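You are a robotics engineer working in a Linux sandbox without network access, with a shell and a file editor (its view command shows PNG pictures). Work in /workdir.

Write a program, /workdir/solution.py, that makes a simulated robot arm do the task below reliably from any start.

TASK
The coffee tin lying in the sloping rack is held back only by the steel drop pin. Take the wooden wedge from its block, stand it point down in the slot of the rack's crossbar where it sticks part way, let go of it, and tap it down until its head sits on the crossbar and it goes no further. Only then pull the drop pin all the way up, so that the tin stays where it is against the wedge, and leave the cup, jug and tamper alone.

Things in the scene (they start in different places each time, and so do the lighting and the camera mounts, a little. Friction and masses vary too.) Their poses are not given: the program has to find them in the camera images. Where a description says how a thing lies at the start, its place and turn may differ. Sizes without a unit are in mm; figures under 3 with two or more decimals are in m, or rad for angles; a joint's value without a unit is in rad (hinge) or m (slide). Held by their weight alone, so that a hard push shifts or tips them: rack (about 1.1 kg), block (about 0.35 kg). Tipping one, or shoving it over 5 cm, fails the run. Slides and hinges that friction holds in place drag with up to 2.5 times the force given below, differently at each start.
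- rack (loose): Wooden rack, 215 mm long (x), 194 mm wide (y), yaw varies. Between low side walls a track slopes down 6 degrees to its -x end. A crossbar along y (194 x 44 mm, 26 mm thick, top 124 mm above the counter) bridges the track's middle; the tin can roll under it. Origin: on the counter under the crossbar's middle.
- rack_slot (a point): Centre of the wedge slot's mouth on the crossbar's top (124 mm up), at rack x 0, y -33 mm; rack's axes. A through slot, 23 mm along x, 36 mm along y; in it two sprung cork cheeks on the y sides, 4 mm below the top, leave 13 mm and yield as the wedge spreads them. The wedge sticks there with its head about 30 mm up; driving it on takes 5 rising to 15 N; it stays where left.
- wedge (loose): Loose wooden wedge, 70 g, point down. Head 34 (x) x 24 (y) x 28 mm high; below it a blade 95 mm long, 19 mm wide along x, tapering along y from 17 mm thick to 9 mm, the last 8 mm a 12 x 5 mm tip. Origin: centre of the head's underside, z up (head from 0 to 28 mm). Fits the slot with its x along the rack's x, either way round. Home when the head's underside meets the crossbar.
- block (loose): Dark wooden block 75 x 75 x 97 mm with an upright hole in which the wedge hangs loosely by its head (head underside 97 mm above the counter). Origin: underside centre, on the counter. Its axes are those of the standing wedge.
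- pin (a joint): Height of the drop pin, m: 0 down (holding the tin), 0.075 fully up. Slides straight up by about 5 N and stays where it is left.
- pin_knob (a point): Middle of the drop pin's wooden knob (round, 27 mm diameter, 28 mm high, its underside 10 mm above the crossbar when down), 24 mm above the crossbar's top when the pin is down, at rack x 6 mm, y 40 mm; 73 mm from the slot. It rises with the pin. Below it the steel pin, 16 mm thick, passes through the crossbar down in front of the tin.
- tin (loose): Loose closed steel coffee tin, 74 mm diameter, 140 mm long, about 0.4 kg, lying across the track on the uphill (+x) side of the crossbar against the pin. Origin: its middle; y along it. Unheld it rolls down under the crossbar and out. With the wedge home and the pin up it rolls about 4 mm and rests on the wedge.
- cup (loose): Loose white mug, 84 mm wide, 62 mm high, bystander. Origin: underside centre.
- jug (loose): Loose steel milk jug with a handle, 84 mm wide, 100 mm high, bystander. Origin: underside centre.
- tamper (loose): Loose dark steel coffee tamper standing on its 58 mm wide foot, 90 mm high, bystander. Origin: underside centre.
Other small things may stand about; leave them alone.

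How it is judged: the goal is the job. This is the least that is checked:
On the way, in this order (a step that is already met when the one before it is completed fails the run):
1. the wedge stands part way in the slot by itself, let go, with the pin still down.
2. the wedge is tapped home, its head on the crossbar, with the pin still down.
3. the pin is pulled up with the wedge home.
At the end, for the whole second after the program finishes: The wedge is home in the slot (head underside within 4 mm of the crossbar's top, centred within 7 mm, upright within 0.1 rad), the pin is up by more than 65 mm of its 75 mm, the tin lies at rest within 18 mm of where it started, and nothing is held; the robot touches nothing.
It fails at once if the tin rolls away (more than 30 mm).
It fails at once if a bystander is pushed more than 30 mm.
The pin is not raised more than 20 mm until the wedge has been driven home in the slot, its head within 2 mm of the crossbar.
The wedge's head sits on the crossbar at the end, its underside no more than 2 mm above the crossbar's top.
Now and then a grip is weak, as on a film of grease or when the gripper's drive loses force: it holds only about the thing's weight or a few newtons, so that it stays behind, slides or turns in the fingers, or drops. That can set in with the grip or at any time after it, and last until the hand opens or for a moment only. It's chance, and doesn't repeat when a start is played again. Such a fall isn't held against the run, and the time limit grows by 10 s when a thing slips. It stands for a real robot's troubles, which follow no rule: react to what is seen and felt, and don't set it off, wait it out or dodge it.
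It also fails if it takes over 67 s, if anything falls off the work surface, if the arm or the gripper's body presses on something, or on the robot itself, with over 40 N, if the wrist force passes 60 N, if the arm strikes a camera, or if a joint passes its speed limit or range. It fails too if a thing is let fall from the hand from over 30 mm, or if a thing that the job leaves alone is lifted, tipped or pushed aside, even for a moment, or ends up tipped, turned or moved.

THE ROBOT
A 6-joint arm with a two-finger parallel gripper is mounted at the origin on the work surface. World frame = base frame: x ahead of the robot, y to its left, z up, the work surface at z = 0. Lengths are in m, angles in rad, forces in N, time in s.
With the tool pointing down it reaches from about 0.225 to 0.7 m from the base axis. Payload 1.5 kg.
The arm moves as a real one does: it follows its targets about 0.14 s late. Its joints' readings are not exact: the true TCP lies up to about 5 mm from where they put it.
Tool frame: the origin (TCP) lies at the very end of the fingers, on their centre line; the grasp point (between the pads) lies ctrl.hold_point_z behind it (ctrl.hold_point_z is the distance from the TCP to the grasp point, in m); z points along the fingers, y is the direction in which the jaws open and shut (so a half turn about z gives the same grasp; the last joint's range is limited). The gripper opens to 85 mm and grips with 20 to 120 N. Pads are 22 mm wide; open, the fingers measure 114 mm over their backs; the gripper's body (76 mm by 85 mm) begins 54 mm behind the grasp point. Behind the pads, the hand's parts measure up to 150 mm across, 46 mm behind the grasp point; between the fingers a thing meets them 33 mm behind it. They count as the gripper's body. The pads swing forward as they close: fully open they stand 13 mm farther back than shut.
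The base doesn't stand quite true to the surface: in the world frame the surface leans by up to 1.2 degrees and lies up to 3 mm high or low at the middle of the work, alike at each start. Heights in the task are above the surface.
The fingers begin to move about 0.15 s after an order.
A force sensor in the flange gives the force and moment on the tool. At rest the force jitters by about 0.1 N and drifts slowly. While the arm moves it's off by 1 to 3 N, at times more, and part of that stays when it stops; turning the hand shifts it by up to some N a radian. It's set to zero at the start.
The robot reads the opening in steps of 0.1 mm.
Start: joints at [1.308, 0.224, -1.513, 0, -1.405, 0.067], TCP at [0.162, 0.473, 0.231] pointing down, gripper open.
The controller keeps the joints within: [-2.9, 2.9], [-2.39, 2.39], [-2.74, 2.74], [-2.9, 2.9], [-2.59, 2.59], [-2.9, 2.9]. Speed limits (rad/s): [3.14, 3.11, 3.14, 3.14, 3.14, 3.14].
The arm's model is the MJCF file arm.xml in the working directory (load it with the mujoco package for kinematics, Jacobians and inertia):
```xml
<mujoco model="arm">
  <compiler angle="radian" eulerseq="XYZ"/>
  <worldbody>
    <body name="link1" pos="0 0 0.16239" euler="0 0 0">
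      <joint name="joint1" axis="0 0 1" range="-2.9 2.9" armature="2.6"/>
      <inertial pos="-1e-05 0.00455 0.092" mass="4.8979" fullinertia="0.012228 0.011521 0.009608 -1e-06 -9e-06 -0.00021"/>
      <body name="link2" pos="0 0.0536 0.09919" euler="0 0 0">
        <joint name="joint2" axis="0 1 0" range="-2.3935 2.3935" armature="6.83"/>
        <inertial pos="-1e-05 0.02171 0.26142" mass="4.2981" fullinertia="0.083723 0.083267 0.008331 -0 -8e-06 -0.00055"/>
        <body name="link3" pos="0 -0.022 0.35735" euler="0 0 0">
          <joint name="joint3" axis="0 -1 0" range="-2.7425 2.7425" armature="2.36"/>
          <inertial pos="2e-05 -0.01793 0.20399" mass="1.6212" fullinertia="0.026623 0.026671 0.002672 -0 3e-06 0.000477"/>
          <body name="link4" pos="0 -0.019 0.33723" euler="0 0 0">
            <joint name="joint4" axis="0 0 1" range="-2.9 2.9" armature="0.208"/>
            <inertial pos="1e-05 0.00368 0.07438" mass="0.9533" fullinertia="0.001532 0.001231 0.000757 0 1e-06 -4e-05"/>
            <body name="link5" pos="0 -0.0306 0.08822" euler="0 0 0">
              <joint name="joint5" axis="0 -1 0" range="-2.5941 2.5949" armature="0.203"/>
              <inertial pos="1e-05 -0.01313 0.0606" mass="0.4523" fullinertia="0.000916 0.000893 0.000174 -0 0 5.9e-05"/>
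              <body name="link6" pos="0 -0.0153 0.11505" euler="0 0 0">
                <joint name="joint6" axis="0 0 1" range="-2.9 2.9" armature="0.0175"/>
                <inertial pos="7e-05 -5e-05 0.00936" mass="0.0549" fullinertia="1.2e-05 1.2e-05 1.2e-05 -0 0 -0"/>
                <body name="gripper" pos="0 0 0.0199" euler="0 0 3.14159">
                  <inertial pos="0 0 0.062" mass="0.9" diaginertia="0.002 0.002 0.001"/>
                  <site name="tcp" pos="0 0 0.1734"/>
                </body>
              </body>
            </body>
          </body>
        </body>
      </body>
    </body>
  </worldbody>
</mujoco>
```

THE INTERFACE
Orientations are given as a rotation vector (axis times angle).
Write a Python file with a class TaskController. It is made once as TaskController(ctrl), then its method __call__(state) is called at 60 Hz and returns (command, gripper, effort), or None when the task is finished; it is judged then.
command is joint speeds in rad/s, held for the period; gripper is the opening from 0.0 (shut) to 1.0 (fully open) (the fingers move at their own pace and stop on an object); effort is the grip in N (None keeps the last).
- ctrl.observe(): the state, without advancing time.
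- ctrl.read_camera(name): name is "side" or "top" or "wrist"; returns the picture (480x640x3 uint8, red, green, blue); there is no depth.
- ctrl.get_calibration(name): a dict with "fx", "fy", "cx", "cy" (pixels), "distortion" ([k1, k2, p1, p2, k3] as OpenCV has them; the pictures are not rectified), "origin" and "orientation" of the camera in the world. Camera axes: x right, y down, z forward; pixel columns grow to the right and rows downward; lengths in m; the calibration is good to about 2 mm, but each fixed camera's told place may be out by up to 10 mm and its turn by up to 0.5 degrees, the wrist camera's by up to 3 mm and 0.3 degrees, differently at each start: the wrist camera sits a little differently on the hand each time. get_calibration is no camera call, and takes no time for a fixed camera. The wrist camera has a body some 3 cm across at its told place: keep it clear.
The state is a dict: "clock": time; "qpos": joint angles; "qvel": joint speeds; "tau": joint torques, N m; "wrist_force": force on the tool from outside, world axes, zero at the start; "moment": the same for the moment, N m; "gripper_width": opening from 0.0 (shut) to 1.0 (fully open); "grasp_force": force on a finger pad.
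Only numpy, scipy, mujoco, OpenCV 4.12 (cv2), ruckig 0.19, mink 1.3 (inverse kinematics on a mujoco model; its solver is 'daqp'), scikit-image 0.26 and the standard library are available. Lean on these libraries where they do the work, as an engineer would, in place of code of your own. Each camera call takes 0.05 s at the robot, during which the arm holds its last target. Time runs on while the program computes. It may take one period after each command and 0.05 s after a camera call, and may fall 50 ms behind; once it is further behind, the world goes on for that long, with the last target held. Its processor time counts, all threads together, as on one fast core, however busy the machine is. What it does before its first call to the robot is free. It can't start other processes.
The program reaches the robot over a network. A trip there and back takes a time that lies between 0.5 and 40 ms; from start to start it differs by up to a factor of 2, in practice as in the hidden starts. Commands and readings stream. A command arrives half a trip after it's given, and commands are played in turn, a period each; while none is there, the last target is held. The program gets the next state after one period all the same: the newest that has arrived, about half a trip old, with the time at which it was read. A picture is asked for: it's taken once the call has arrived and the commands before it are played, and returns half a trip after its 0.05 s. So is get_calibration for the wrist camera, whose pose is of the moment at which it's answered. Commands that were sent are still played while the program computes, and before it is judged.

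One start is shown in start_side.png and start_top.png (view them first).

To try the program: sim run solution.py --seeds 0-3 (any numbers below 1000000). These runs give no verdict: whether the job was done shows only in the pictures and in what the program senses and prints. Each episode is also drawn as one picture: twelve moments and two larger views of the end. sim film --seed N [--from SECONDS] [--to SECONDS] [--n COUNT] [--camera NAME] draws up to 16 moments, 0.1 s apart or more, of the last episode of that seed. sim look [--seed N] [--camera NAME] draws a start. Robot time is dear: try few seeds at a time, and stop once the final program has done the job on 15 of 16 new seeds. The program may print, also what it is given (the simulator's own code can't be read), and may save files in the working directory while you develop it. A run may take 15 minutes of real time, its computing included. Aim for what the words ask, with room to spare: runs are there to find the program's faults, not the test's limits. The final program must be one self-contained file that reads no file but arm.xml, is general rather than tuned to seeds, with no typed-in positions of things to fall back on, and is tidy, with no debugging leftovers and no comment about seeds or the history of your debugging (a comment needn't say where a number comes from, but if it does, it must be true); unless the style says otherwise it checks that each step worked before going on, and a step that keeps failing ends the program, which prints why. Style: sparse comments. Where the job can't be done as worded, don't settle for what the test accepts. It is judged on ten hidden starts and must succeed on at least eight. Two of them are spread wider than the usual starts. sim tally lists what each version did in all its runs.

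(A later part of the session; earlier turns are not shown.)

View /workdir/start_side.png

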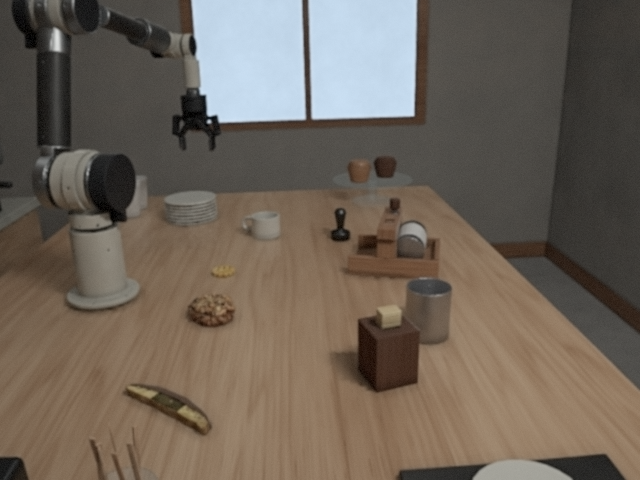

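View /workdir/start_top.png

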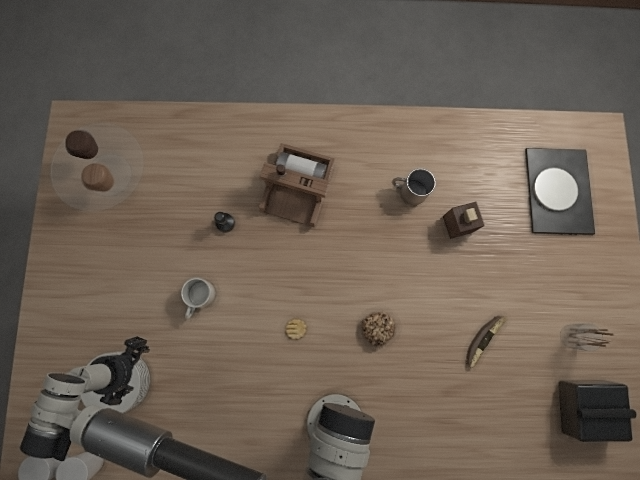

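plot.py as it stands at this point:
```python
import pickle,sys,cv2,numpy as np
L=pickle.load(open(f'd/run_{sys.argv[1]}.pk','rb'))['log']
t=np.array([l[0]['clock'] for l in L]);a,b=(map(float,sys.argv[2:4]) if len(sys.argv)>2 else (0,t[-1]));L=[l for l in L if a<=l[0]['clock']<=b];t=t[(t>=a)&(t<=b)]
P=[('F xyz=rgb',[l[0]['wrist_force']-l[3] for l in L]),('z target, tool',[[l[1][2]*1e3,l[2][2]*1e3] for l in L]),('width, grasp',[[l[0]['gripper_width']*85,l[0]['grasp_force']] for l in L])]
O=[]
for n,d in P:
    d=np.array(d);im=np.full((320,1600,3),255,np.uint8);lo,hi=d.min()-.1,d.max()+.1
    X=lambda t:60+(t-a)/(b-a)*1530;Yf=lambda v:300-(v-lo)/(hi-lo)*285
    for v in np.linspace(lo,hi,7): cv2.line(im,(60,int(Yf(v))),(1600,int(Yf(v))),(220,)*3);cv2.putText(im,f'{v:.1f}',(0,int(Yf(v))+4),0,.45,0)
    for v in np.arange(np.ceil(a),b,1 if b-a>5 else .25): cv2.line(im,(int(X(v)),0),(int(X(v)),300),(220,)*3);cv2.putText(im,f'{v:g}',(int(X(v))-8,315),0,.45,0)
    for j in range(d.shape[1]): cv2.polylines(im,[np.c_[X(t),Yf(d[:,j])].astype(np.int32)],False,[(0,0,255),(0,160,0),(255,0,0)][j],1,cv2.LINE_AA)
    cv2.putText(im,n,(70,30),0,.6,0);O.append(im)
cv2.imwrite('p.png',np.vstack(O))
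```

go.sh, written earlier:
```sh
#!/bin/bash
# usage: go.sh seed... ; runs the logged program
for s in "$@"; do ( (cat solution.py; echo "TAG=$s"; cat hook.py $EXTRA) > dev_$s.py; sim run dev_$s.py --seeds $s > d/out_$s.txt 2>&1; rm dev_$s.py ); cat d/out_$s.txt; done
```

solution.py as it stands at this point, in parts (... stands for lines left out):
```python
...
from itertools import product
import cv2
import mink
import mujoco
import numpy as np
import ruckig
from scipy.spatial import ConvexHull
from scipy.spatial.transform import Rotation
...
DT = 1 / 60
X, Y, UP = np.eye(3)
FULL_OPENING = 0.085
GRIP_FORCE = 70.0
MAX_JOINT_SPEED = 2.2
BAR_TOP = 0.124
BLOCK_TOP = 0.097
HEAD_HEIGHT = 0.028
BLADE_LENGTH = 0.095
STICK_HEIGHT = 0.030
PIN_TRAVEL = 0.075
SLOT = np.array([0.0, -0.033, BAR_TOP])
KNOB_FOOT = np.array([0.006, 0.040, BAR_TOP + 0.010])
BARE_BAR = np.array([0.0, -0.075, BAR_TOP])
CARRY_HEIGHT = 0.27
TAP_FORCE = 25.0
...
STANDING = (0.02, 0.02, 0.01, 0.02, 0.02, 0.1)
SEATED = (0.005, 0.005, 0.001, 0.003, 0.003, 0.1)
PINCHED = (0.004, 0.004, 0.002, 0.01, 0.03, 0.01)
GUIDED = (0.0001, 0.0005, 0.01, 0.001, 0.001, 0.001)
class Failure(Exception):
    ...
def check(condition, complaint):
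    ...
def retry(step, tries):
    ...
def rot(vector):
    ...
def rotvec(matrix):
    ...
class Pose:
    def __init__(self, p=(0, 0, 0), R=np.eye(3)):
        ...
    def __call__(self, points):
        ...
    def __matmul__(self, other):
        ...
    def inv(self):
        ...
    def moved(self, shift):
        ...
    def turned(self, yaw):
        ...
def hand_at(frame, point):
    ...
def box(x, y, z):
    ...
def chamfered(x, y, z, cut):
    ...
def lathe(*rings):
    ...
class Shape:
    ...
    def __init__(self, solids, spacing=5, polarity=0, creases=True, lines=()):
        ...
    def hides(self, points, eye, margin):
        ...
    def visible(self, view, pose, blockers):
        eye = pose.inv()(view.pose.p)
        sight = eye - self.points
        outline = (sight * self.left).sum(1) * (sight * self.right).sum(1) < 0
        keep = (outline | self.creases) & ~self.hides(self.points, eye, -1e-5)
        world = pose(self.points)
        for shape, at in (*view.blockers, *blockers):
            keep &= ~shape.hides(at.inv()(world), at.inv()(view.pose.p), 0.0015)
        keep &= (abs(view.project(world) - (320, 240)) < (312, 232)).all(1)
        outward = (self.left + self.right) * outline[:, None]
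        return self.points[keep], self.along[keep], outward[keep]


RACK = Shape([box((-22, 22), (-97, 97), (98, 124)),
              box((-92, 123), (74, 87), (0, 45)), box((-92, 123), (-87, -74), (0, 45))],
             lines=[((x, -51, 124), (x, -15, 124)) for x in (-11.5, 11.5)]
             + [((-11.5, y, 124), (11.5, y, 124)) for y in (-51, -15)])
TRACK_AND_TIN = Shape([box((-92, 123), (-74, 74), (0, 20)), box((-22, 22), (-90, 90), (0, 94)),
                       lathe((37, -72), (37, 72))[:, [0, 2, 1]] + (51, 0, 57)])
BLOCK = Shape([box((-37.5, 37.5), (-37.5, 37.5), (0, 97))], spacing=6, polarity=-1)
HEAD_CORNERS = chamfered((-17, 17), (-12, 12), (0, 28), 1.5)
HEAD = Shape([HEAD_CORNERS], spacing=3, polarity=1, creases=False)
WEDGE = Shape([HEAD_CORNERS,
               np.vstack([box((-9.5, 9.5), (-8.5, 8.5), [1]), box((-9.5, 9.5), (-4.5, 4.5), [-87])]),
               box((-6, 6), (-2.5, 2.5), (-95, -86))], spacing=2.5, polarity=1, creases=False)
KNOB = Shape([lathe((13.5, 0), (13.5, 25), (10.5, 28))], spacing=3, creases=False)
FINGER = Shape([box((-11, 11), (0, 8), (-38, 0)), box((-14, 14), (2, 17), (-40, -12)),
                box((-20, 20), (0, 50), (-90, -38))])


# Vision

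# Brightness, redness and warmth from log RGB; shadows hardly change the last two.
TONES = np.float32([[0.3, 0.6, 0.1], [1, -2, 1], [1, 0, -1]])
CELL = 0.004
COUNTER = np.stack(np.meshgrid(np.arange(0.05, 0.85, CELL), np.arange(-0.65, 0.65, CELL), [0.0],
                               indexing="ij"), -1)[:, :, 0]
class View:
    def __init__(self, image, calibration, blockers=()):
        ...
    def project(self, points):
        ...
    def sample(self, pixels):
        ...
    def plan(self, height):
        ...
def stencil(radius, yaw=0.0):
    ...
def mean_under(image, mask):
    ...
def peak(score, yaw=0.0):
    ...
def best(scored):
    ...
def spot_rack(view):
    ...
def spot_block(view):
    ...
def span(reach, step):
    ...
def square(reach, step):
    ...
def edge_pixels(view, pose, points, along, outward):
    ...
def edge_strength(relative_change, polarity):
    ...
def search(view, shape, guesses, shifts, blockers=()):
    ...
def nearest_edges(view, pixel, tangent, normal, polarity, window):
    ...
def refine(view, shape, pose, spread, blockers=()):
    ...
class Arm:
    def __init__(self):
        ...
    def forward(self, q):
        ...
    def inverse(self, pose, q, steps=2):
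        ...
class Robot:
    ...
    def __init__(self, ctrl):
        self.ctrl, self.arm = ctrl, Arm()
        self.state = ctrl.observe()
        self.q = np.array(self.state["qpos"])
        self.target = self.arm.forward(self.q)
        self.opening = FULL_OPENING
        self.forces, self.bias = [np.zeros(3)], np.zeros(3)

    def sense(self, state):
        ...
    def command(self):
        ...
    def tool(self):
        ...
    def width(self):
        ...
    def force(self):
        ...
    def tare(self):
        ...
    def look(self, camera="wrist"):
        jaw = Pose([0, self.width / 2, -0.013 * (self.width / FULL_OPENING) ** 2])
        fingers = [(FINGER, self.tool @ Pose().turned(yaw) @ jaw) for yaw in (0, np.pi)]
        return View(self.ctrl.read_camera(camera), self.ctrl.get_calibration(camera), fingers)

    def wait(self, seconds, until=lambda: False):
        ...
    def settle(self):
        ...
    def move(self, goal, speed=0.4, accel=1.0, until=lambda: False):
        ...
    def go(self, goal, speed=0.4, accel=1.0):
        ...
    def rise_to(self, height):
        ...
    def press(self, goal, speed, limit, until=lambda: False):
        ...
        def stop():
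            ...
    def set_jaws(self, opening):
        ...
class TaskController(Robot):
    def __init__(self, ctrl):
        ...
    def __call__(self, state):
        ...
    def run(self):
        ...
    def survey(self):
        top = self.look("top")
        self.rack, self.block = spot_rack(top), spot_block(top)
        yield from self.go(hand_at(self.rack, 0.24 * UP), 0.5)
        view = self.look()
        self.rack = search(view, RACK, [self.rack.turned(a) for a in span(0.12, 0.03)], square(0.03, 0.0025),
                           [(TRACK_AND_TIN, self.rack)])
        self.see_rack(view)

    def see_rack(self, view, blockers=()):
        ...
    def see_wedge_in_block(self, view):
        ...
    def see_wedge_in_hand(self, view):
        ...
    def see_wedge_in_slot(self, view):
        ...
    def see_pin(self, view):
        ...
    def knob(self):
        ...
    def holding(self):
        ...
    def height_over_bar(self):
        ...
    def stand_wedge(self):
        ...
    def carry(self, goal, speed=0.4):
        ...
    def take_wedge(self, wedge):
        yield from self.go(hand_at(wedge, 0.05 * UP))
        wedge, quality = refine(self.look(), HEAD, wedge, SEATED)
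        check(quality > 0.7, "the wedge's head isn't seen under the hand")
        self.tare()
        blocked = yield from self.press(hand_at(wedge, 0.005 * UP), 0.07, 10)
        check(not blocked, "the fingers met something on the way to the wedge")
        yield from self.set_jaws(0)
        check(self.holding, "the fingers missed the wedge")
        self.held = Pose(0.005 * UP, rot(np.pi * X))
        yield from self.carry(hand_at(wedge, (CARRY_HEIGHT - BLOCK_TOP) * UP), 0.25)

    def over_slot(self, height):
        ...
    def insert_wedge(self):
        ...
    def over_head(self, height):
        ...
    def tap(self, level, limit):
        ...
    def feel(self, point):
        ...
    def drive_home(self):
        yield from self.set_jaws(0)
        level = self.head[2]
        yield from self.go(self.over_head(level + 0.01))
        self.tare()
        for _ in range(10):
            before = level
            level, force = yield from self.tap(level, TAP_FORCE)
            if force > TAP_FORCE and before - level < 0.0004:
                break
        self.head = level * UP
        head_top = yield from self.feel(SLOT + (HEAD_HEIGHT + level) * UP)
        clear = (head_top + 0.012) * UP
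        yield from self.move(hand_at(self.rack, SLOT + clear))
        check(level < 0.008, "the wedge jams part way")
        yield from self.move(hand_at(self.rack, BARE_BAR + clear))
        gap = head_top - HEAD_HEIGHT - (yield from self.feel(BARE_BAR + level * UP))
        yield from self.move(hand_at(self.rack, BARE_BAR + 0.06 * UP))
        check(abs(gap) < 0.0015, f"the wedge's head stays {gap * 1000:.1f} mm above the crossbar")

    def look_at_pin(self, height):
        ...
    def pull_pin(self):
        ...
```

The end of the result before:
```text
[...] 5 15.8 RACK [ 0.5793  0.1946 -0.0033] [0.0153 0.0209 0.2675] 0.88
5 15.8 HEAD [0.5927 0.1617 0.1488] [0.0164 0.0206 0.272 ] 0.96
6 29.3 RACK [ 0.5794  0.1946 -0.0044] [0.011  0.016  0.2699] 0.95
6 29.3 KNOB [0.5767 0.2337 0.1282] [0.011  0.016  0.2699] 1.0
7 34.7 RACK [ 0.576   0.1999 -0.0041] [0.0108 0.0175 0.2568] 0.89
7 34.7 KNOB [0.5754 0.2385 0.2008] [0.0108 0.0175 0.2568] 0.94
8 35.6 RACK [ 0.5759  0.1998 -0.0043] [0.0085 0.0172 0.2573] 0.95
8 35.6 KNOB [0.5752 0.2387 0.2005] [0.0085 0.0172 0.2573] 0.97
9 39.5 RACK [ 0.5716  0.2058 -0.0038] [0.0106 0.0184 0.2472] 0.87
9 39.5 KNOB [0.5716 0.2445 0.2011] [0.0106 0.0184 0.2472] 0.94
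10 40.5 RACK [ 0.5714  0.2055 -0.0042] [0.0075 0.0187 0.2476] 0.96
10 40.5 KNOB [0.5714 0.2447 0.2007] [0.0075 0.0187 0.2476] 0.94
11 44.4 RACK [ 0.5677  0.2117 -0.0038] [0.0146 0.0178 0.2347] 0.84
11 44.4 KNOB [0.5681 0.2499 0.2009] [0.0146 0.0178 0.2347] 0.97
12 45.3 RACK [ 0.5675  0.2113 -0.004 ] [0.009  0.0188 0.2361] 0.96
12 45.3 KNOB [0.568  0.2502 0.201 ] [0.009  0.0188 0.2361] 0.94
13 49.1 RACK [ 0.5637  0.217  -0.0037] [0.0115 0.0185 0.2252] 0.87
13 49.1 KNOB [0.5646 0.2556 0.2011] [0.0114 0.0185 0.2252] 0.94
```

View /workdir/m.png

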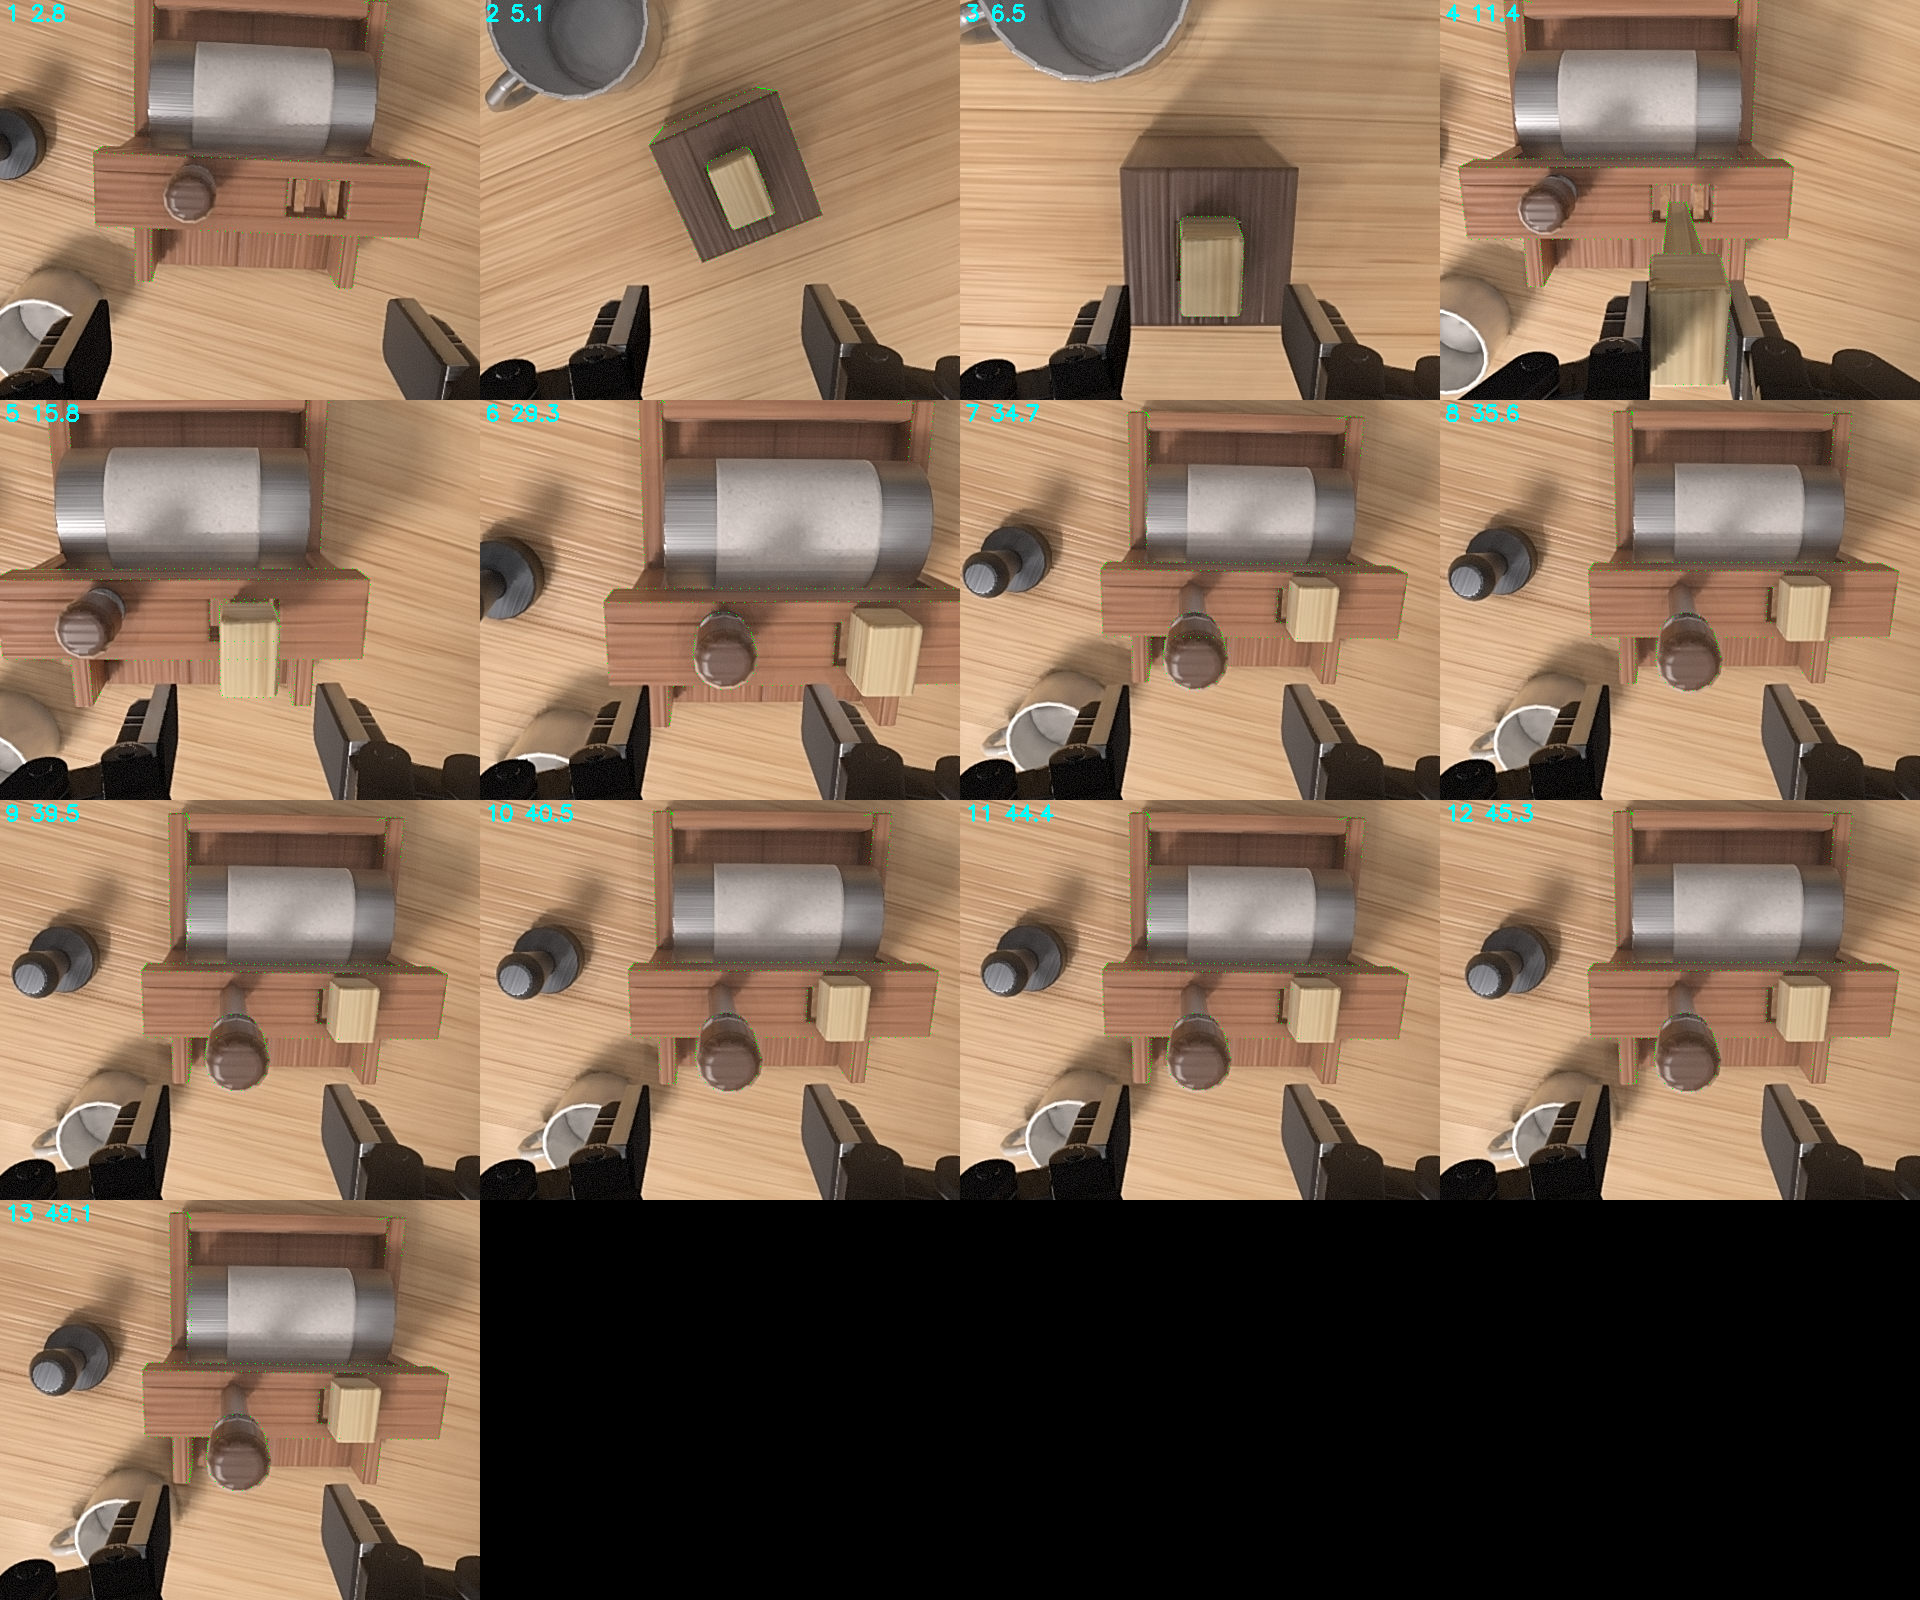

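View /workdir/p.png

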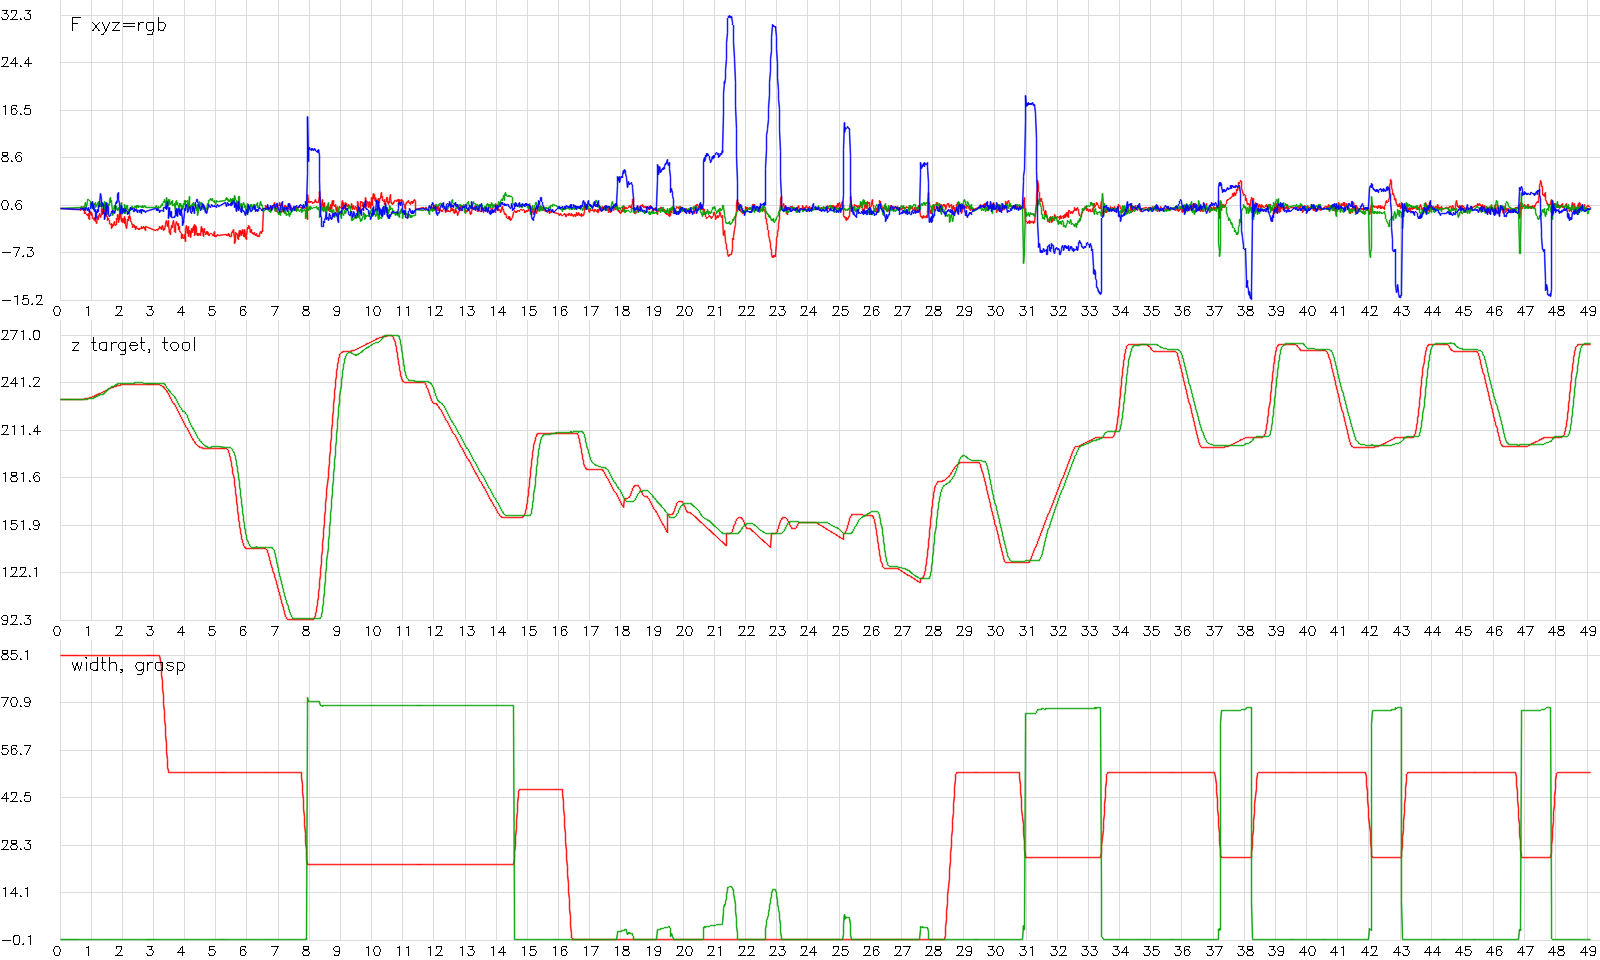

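```bash
cd /workdir; cat > t6.py <<'E'
from solution import *
import pickle,glob
np.set_printoptions(precision=2,suppress=True,linewidth=190)
a=Arm()
JAWS=Shape([box((-11,11),(42.5,50),(-50,-13)),box((-11,11),(-50,-42.5),(-50,-13))],spacing=2,creases=False)
BACKS=Shape([box((-14,14),(47,70),(-90,-23)),box((-14,14),(-70,-47),(-90,-23))])
T=[]
def dr(v,P,x0,y0,w,h,k):
    im=cv2.resize(v.image[...,::-1],None,fx=k,fy=k,interpolation=cv2.INTER_CUBIC)
    for p in P: cv2.circle(im,tuple((((p+.5)*k-.5)*16).astype(int)),24,(0,255,0),-1,cv2.LINE_AA,4)
    return im[y0*k:(y0+h)*k,x0*k:(x0+w)*k]
S=[pickle.load(open(f'd/run_{s}.pk','rb'))['pics'][1] for s in (0,1)]+[pickle.load(open(f,'rb'))[1][i] for f in sorted(glob.glob('d/col*')) for i in (2,3)]
for _,im,k,st in S:
    v=View(im,k);t=a.forward(st['qpos'])
    g=search(v,JAWS,[t],square(.006,.0005)@t.R.T,[(BACKS,t)])
    p,q=refine(v,JAWS,g,(.003,.003,.003,1e-4,1e-4,.005),[(BACKS,g)]);print((t.inv()@p).p*1e3,q)
top=dr(v,v.project(p(JAWS.visible(v,p,[(BACKS,g)])[0])),140,300,480,170,3)
D=pickle.load(open('d/run_1.pk','rb'))
K=Shape([lathe((13.5,0),(13.5,25),(10.5,28)),lathe((12,-10),(12,-7))],spacing=3,creases=False)
for i in (6,7,8,10,12):
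    v=View(*D['pics'][i][1:3]);f=[f for f in D['fits'] if f[0]==i and f[1]=='RACK'][0];r=Pose(f[2],f[3])
    g=r@Pose(KNOB_FOOT+(i>6)*.075*UP);p,q=refine(v,K,g,GUIDED);print((r.inv()(p.p)-KNOB_FOOT)*1e3,q)
    if i<9:T.append(dr(v,v.project(g(K.visible(v,g,())[0])),300,215,80,105,6))
cv2.imwrite('m.png',np.vstack([top,np.hstack(T)]))
for l in D['log'][::3]:
    s=l[0]
    if 30.8<s['clock']<31.5 or 32.5<s['clock']<33.7:print(round(s['clock'],2),l[1]*1e3,l[2]*1e3,s['wrist_force']-l[3],round(s['gripper_width']*85,1))
E
python t6.py
```

View /workdir/m.png

```text
[ 0.4  -0.63 -2.76] 0.8507462686567164
[ 0.66 -3.54 -2.4 ] 0.8529411764705882
[ 0.16 -0.65 -2.79] 0.835820895522388
[ 0.38 -0.61 -2.93] 0.8656716417910447
[ 1.68 -0.65 -4.06] 0.8484848484848485
[ 1.77 -0.66 -4.21] 0.803030303030303
[-0.    0.13 -1.69] 0.9069767441860465
[-0.    0.13 72.45] 0.8604651162790697
[-0.   -0.03 71.3 ] 0.8372093023255814
[-0.   -0.1  72.86] 0.7906976744186046
[-0.   -0.01 72.74] 0.8372093023255814
30.85 [576.78 233.55 128.15] [577.2  233.78 128.77] [0.16 0.33 0.16] 41.8
30.9 [576.78 233.55 128.15] [577.29 233.54 128.83] [ 1.36 -7.98  4.47] 34.3
30.95 [576.78 233.55 128.15] [578.02 232.26 129.13] [ 1.   -6.09  6.62] 26.9
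31.0 [576.78 233.55 128.15] [578.02 232.47 129.34] [-2.14 -0.53 16.98] 24.7
31.05 [576.78 233.55 128.16] [578.03 232.49 129.35] [-2.4  -1.02 17.15] 24.7
31.1 [576.79 233.54 128.65] [578.02 232.49 129.34] [-1.87 -1.27 17.57] 24.7
31.15 [576.82 233.53 130.47] [578.04 232.47 129.34] [-2.32 -0.67 17.42] 24.7
31.2 [576.87 233.51 132.95] [578.04 232.49 129.36] [-2.12 -0.78 17.69] 24.7
31.25 [576.91 233.48 135.45] [578.03 232.48 129.34] [-2.06 -0.76 17.38] 24.7
31.3 [576.95 233.46 137.95] [578.   232.48 129.36] [-0.61 -0.72 15.89] 24.7
31.35 [576.99 233.44 140.45] [577.94 232.44 129.5 ] [3.55 0.41 2.06] 24.6
31.4 [577.04 233.42 142.95] [577.36 232.26 129.68] [ 2.95  1.49 -6.45] 24.6
31.45 [577.08 233.4  145.45] [575.98 231.63 130.56] [ 1.24  0.47 -7.29] 24.6
32.55 [578.03 232.92 200.07] [578.04 233.91 193.8 ] [-0.23 -2.87 -6.85] 24.6
32.6 [578.04 232.91 200.91] [578.07 233.94 196.29] [ 0.08 -3.13 -6.79] 24.6
32.65 [578.04 232.91 200.97] [578.14 233.93 198.63] [ 0.05 -2.39 -6.88] 24.6
32.7 [578.05 232.91 201.31] [578.2  233.94 200.41] [-1.1  -2.08 -5.54] 24.6
32.75 [578.06 232.91 201.81] [578.21 233.9  201.34] [-1.28 -1.75 -5.69] 24.6
32.8 [578.07 232.9  202.31] [578.23 233.88 201.77] [-0.6  -0.37 -6.28] 24.6
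32.85 [578.08 232.9  202.81] [578.22 233.84 202.03] [-0.23 -0.27 -6.42] 24.6
32.9 [578.08 232.89 203.31] [578.23 233.8  202.4 ] [ 0.1   0.37 -6.39] 24.6
32.95 [578.09 232.89 203.81] [578.23 233.77 202.81] [-0.34  0.58 -5.85] 24.6
33.0 [578.1  232.88 204.31] [578.23 233.76 203.25] [-0.46  0.51 -6.02] 24.6
33.05 [578.11 232.88 204.81] [578.24 233.72 203.68] [-0.12  0.63 -5.78] 24.6
33.1 [578.12 232.87 205.31] [578.24 233.66 204.11] [-0.49  1.04 -6.9 ] 24.6
33.15 [578.13 232.87 205.81] [578.27 233.61 204.8 ] [ 0.18  0.86 -9.68] 24.6
33.2 [578.14 232.87 206.31] [578.11 233.3  205.01] [  0.28  -0.26 -10.16] 24.6
33.25 [578.14 232.86 206.64] [578.   233.07 205.13] [  0.68  -0.59 -12.01] 24.6
33.3 [578.14 232.86 206.64] [577.84 232.9  205.37] [  0.69  -0.65 -13.09] 24.6
33.35 [578.14 232.86 206.64] [577.78 232.85 205.68] [  0.11  -0.51 -14.18] 24.6
33.4 [578.14 232.86 206.64] [577.86 232.91 205.95] [  0.06  -0.65 -14.29] 24.6
33.45 [578.14 232.86 206.64] [578.14 233.28 206.81] [-1.11  2.54 -1.45] 30.4
33.5 [578.14 232.86 206.64] [578.95 233.38 208.6 ] [-0.47  0.96  0.32] 37.8
33.55 [578.14 232.86 206.64] [579.42 233.54 209.87] [-0.05  0.54  0.34] 45.2
33.6 [578.14 232.86 206.64] [579.47 233.55 210.2 ] [-0.46 -0.38 -0.15] 49.8
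33.65 [578.14 232.86 206.64] [579.47 233.54 210.2 ] [-0.27 -0.26 -0.16] 50.0
```

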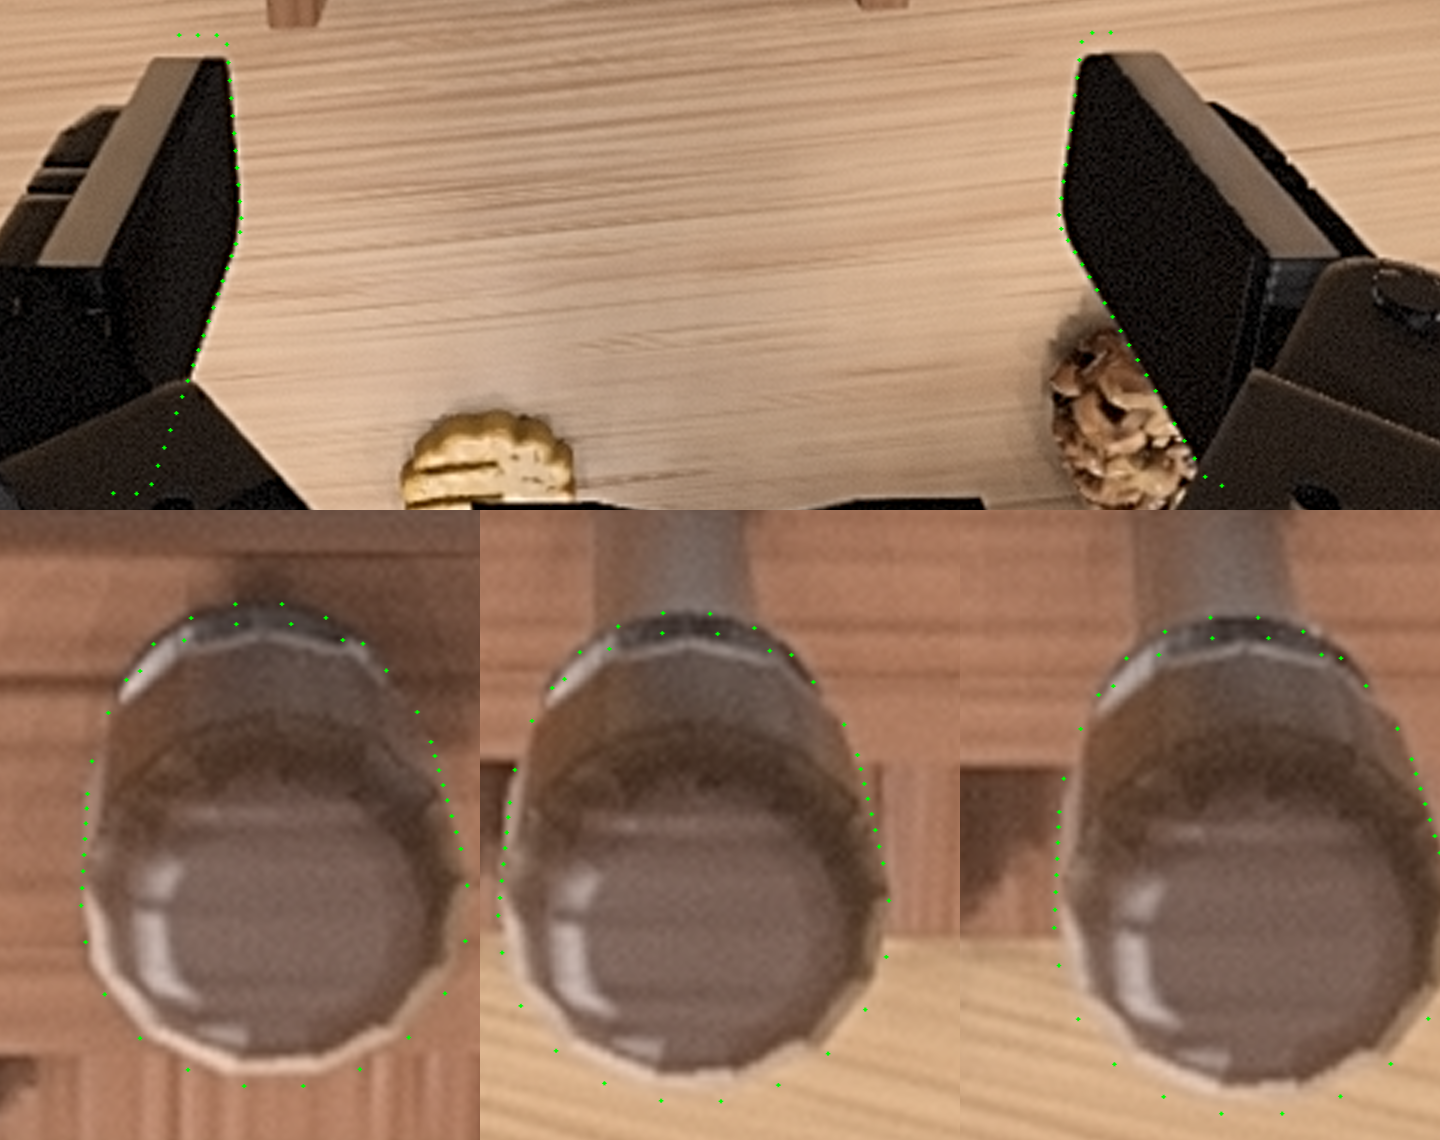

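```bash
cd /workdir; cat > ed.py <<'E'
s=open('solution.py').read()
def rep(a,b):
    global s
    assert s.count(a)==1,(s.count(a),a)
    s=s.replace(a,b);open('solution.py','w').write(s)
def between(a,b,new):
    i=s.index(a);rep(s[i:s.index(b,i)] if b else s[i:],new)
E
python - <<'E'
from ed import rep,between
rep('KNOB = Shape([lathe((13.5, 0), (13.5, 25), (10.5, 28))], spacing=3, creases=False)\n',
'''KNOB = Shape([lathe((12, 0), (13.3, 22), (9.5, 28)), lathe((12, -10), (12, -7))], spacing=2.5, creases=False)
OPEN_PADS = Shape([box((-10, 10), (42.5, 50), (-40, -15)), box((-10, 10), (-50, -42.5), (-40, -15))],
                  spacing=2, creases=False)
''')
between("        return View(self.ctrl.read","    def wait",'''        view = View(self.ctrl.read_camera(camera), self.ctrl.get_calibration(camera), fingers)
        if camera == "wrist":
            view.pose = view.pose.moved(self.tool.R @ self.mount_error)
        return view

    def centre_camera(self):
        """Find the wrist camera's mounting error along the jaws from the fully open pads."""
        view, tool = self.look(), self.tool
        view.blockers = [(shape, at @ Pose((0, 0.004, -0.012))) for shape, at in view.blockers]
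        guess = search(view, OPEN_PADS, [tool], square(0.006, 0.0005) @ tool.R.T)
        pads, quality = refine(view, OPEN_PADS, guess, (0.003, 0.003, 0.003, 1e-4, 1e-4, 0.005))
        check(quality > 0.6, "the wrist camera doesn't see the finger pads")
        self.mount_error = -tool.inv()(pads.p) * Y

''')
rep('''        self.opening = FULL_OPENING
''','''        self.opening = FULL_OPENING
        self.mount_error = np.zeros(3)
''')
rep('''                break


# The job''','''                break

    def grip(self, size):
        """Close slowly over the last stretch, so as not to knock the thing."""
        for self.opening in np.arange(size + 0.014, size - 0.005, -0.04 * DT):
            yield
        yield from self.set_jaws(0)


# The job''')
rep('''        yield from self.set_jaws(0)
        check(self.holding, "the fingers missed''','''        yield from self.grip(0.024)
        check(self.holding, "the fingers missed''')
rep('''0.24 * UP), 0.5)
''','''0.24 * UP), 0.5)
        self.centre_camera()
''')
between('''        yield from self.set_jaws(0)
        travel''',None,'''        yield from self.grip(0.027)
        check(self.holding, "the fingers missed the knob")
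        travel = PIN_TRAVEL - (self.pin_height if self.pin_height > 0.004 else 0.0)
        end, axis = self.height_over_bar + travel, self.rack.R[:, 2]
        yield from self.move(grasp.moved(max(travel - 0.004, 0) * axis), 0.05, until=lambda: self.force[2] < -22)
        drag = max(-self.force[2], 5)

        def at_stop():
            left = end - self.height_over_bar
            return not self.holding or left < 0.0003 or -self.force[2] > drag + (2.5 if left < 0.002 else 6)

        # Creep the last bit: pulling on against the pin's stop would lift the rack.
        yield from self.move(grasp.moved((travel + 0.012) * axis), 0.007, until=at_stop)
        yield from self.set_jaws(0.05)
        yield from self.look_at_pin(PIN_TRAVEL)
        check(self.pin_height > PIN_TRAVEL - 0.005, f"the pin is only {self.pin_height * 1000:.0f} mm up")
''')
E
cat > t7.py <<'E'
from solution import *
import pickle,glob,solution
np.set_printoptions(precision=2,suppress=True,linewidth=190)
class C:
    def __init__(s,p):s.p=p
    def observe(s):return s.p[3]
    def read_camera(s,n):return s.p[1]
    def get_calibration(s,n):return s.p[2]
def rf(*a):
    r=refine(*a);print('q',r[1],len(a[1].visible(a[0],r[0],())[0]),end=' ');return r
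solution.refine=rf
S=[pickle.load(open(f'd/run_{s}.pk','rb'))['pics'][1] for s in (0,1)]+[pickle.load(open(f,'rb'))[1][i] for f in sorted(glob.glob('d/col*')) for i in (2,3)]
for p in S:
    r=Robot(C(p));r.centre_camera();print(r.mount_error*1e3)
D=pickle.load(open('d/run_1.pk','rb'))
for i in range(6,14):
    t=TaskController(C(D['pics'][i]));f=[f for f in D['fits'] if f[0]==i and f[1]=='RACK'][0];t.rack=Pose(f[2],f[3]);t.see_pin(t.look());print(t.pin_height)
E
python t7.py
```

```text
q 0.9642857142857143 56 [0.   0.66 0.  ]
q 0.9375 48 [0.   3.56 0.  ]
q 0.9818181818181818 55 [0.   0.65 0.  ]
q 0.9642857142857143 56 [0.   0.65 0.  ]
q 0.9473684210526315 57 [-0.    0.66  0.  ]
q 0.9824561403508771 57 [-0.    0.65  0.  ]
q 0.8987341772151899 79 0.0014659864182621218
q 0.8481012658227848 79 0.07343089959242263
q 0.85 80 0.07350415001017513
q 0.8987341772151899 79 0.07350439899811684
q 0.8875 80 0.07384548256923587
q 0.8987341772151899 79 0.0732280613871274
q 0.8354430379746836 79 0.0736448899290939
q 0.8354430379746836 79 0.0735579642689611
```

```bash
cd /workdir; time ./go.sh 1 2 6 7 8; python plot.py 8
```

View /workdir/p.png

```text
seed 1: ran (37.05 s, 1.46 s of it while the program computed)
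  peaks (forces smoothed over 0.04 s; joint_speed as a share of its limit): {'wrist_N': 32.58, 'joint_speed': 0.32}
  printed:
    held [-1.0733 -0.0704  6.976 ] [ 0.0015  0.0055 -0.    ] tip [ -0.553   -0.2126 101.9745]
    stands [ 0.6944  0.3042 28.3779] 16.2
    tap 18.3/6 tap 8.2/7 tap -1.4/26 tap -1.4/26 feel 26.76 feel -0.88 pin -1.3 rack [580.3618 190.8201  -4.3954]
    pin 73.7 rack [579.4134 191.442   -4.1889]
    Done: the wedge is home and the pin is up.
seed 1 drawn, picture: /workdir/pics/film_8_1.png
1 run
seed 2: ran (37.5 s, 1.48 s of it while the program computed)
  peaks (forces smoothed over 0.04 s; joint_speed as a share of its limit): {'wrist_N': 32.91, 'joint_speed': 0.46}
  printed:
    held [-0.3833 -0.0845  5.3002] [-0.      0.0118  0.0002] tip [  0.7378  -0.0797 100.2936]
    stands [ 0.3078  0.4707 29.1411] 16.5
    tap 18.8/6 tap 8.7/7 tap -0.3/27 tap -0.3/26 feel 27.89 feel 0.26 pin -0.9 rack [608.2837  80.943   -5.9301]
    pin 75.9 rack [607.6877  81.0379  -6.0471]
    Done: the wedge is home and the pin is up.
seed 2 drawn, picture: /workdir/pics/film_9_2.png
1 run
seed 6: ran (36.66 s, 1.55 s of it while the program computed)
  peaks (forces smoothed over 0.04 s; joint_speed as a share of its limit): {'wrist_N': 34.63, 'joint_speed': 0.36}
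  printed:
    held [-0.5545 -0.0813  5.9152] [ 0.0002  0.0006 -0.0006] tip [ -0.4949  -0.0983 100.9152]
    stands [ 0.6321  0.1561 28.1296] 16.1
    tap 17.4/5 tap 6.8/6 tap -3.1/25 tap -3.2/28 feel 25.08 feel -2.60 pin -0.7 rack [543.5905  61.6428  -2.623 ]
    pin 73.9 rack [543.4267  61.915   -2.4676]
    Done: the wedge is home and the pin is up.
seed 6 drawn, picture: /workdir/pics/film_10_6.png
1 run
seed 7: ran (35.54 s, 1.41 s of it while the program computed)
  peaks (forces smoothed over 0.04 s; joint_speed as a share of its limit): {'wrist_N': 34.27, 'joint_speed': 0.4}
  printed:
    held [-0.6565 -0.1277  6.7853] [ 0.0028  0.006  -0.0007] tip [ -0.0881  -0.391  101.7832]
    stands [ 0.4473  0.1174 27.9269] 15.1
    tap 17.3/6 tap 7.1/7 tap -1.9/25 tap -1.9/25 feel 26.32 feel -1.54 pin 1.1 rack [445.3794  44.6108  -2.2026]
    pin 76.8 rack [445.1647  45.2773  -2.1211]
    Done: the wedge is home and the pin is up.
seed 7 drawn, picture: /workdir/pics/film_11_7.png
1 run
seed 8: ran (37.26 s, 1.45 s of it while the program computed)
  peaks (forces smoothed over 0.04 s; joint_speed as a share of its limit): {'wrist_N': 36.84, 'joint_speed': 0.39}
  printed:
    held [-1.3137  0.0858  7.3092] [-0.0014  0.0032 -0.0003] tip [ -1.0112   0.2155 102.3086]
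    stands [ 3.4733  0.5924 30.94  ] 16.6
    tap 20.3/5 tap 10.0/7 tap -1.7/25 tap -1.8/26 feel 26.49 feel -1.42 pin -1.0 rack [435.7066  96.6351  -1.8684]
    pin 74.6 rack [435.0871  96.956   -1.5547]
    Done: the wedge is home and the pin is up.
seed 8 drawn, picture: /workdir/pics/film_12_8.png
1 run

real	6m51.742s
user	0m1.752s
sys	0m0.195s
```

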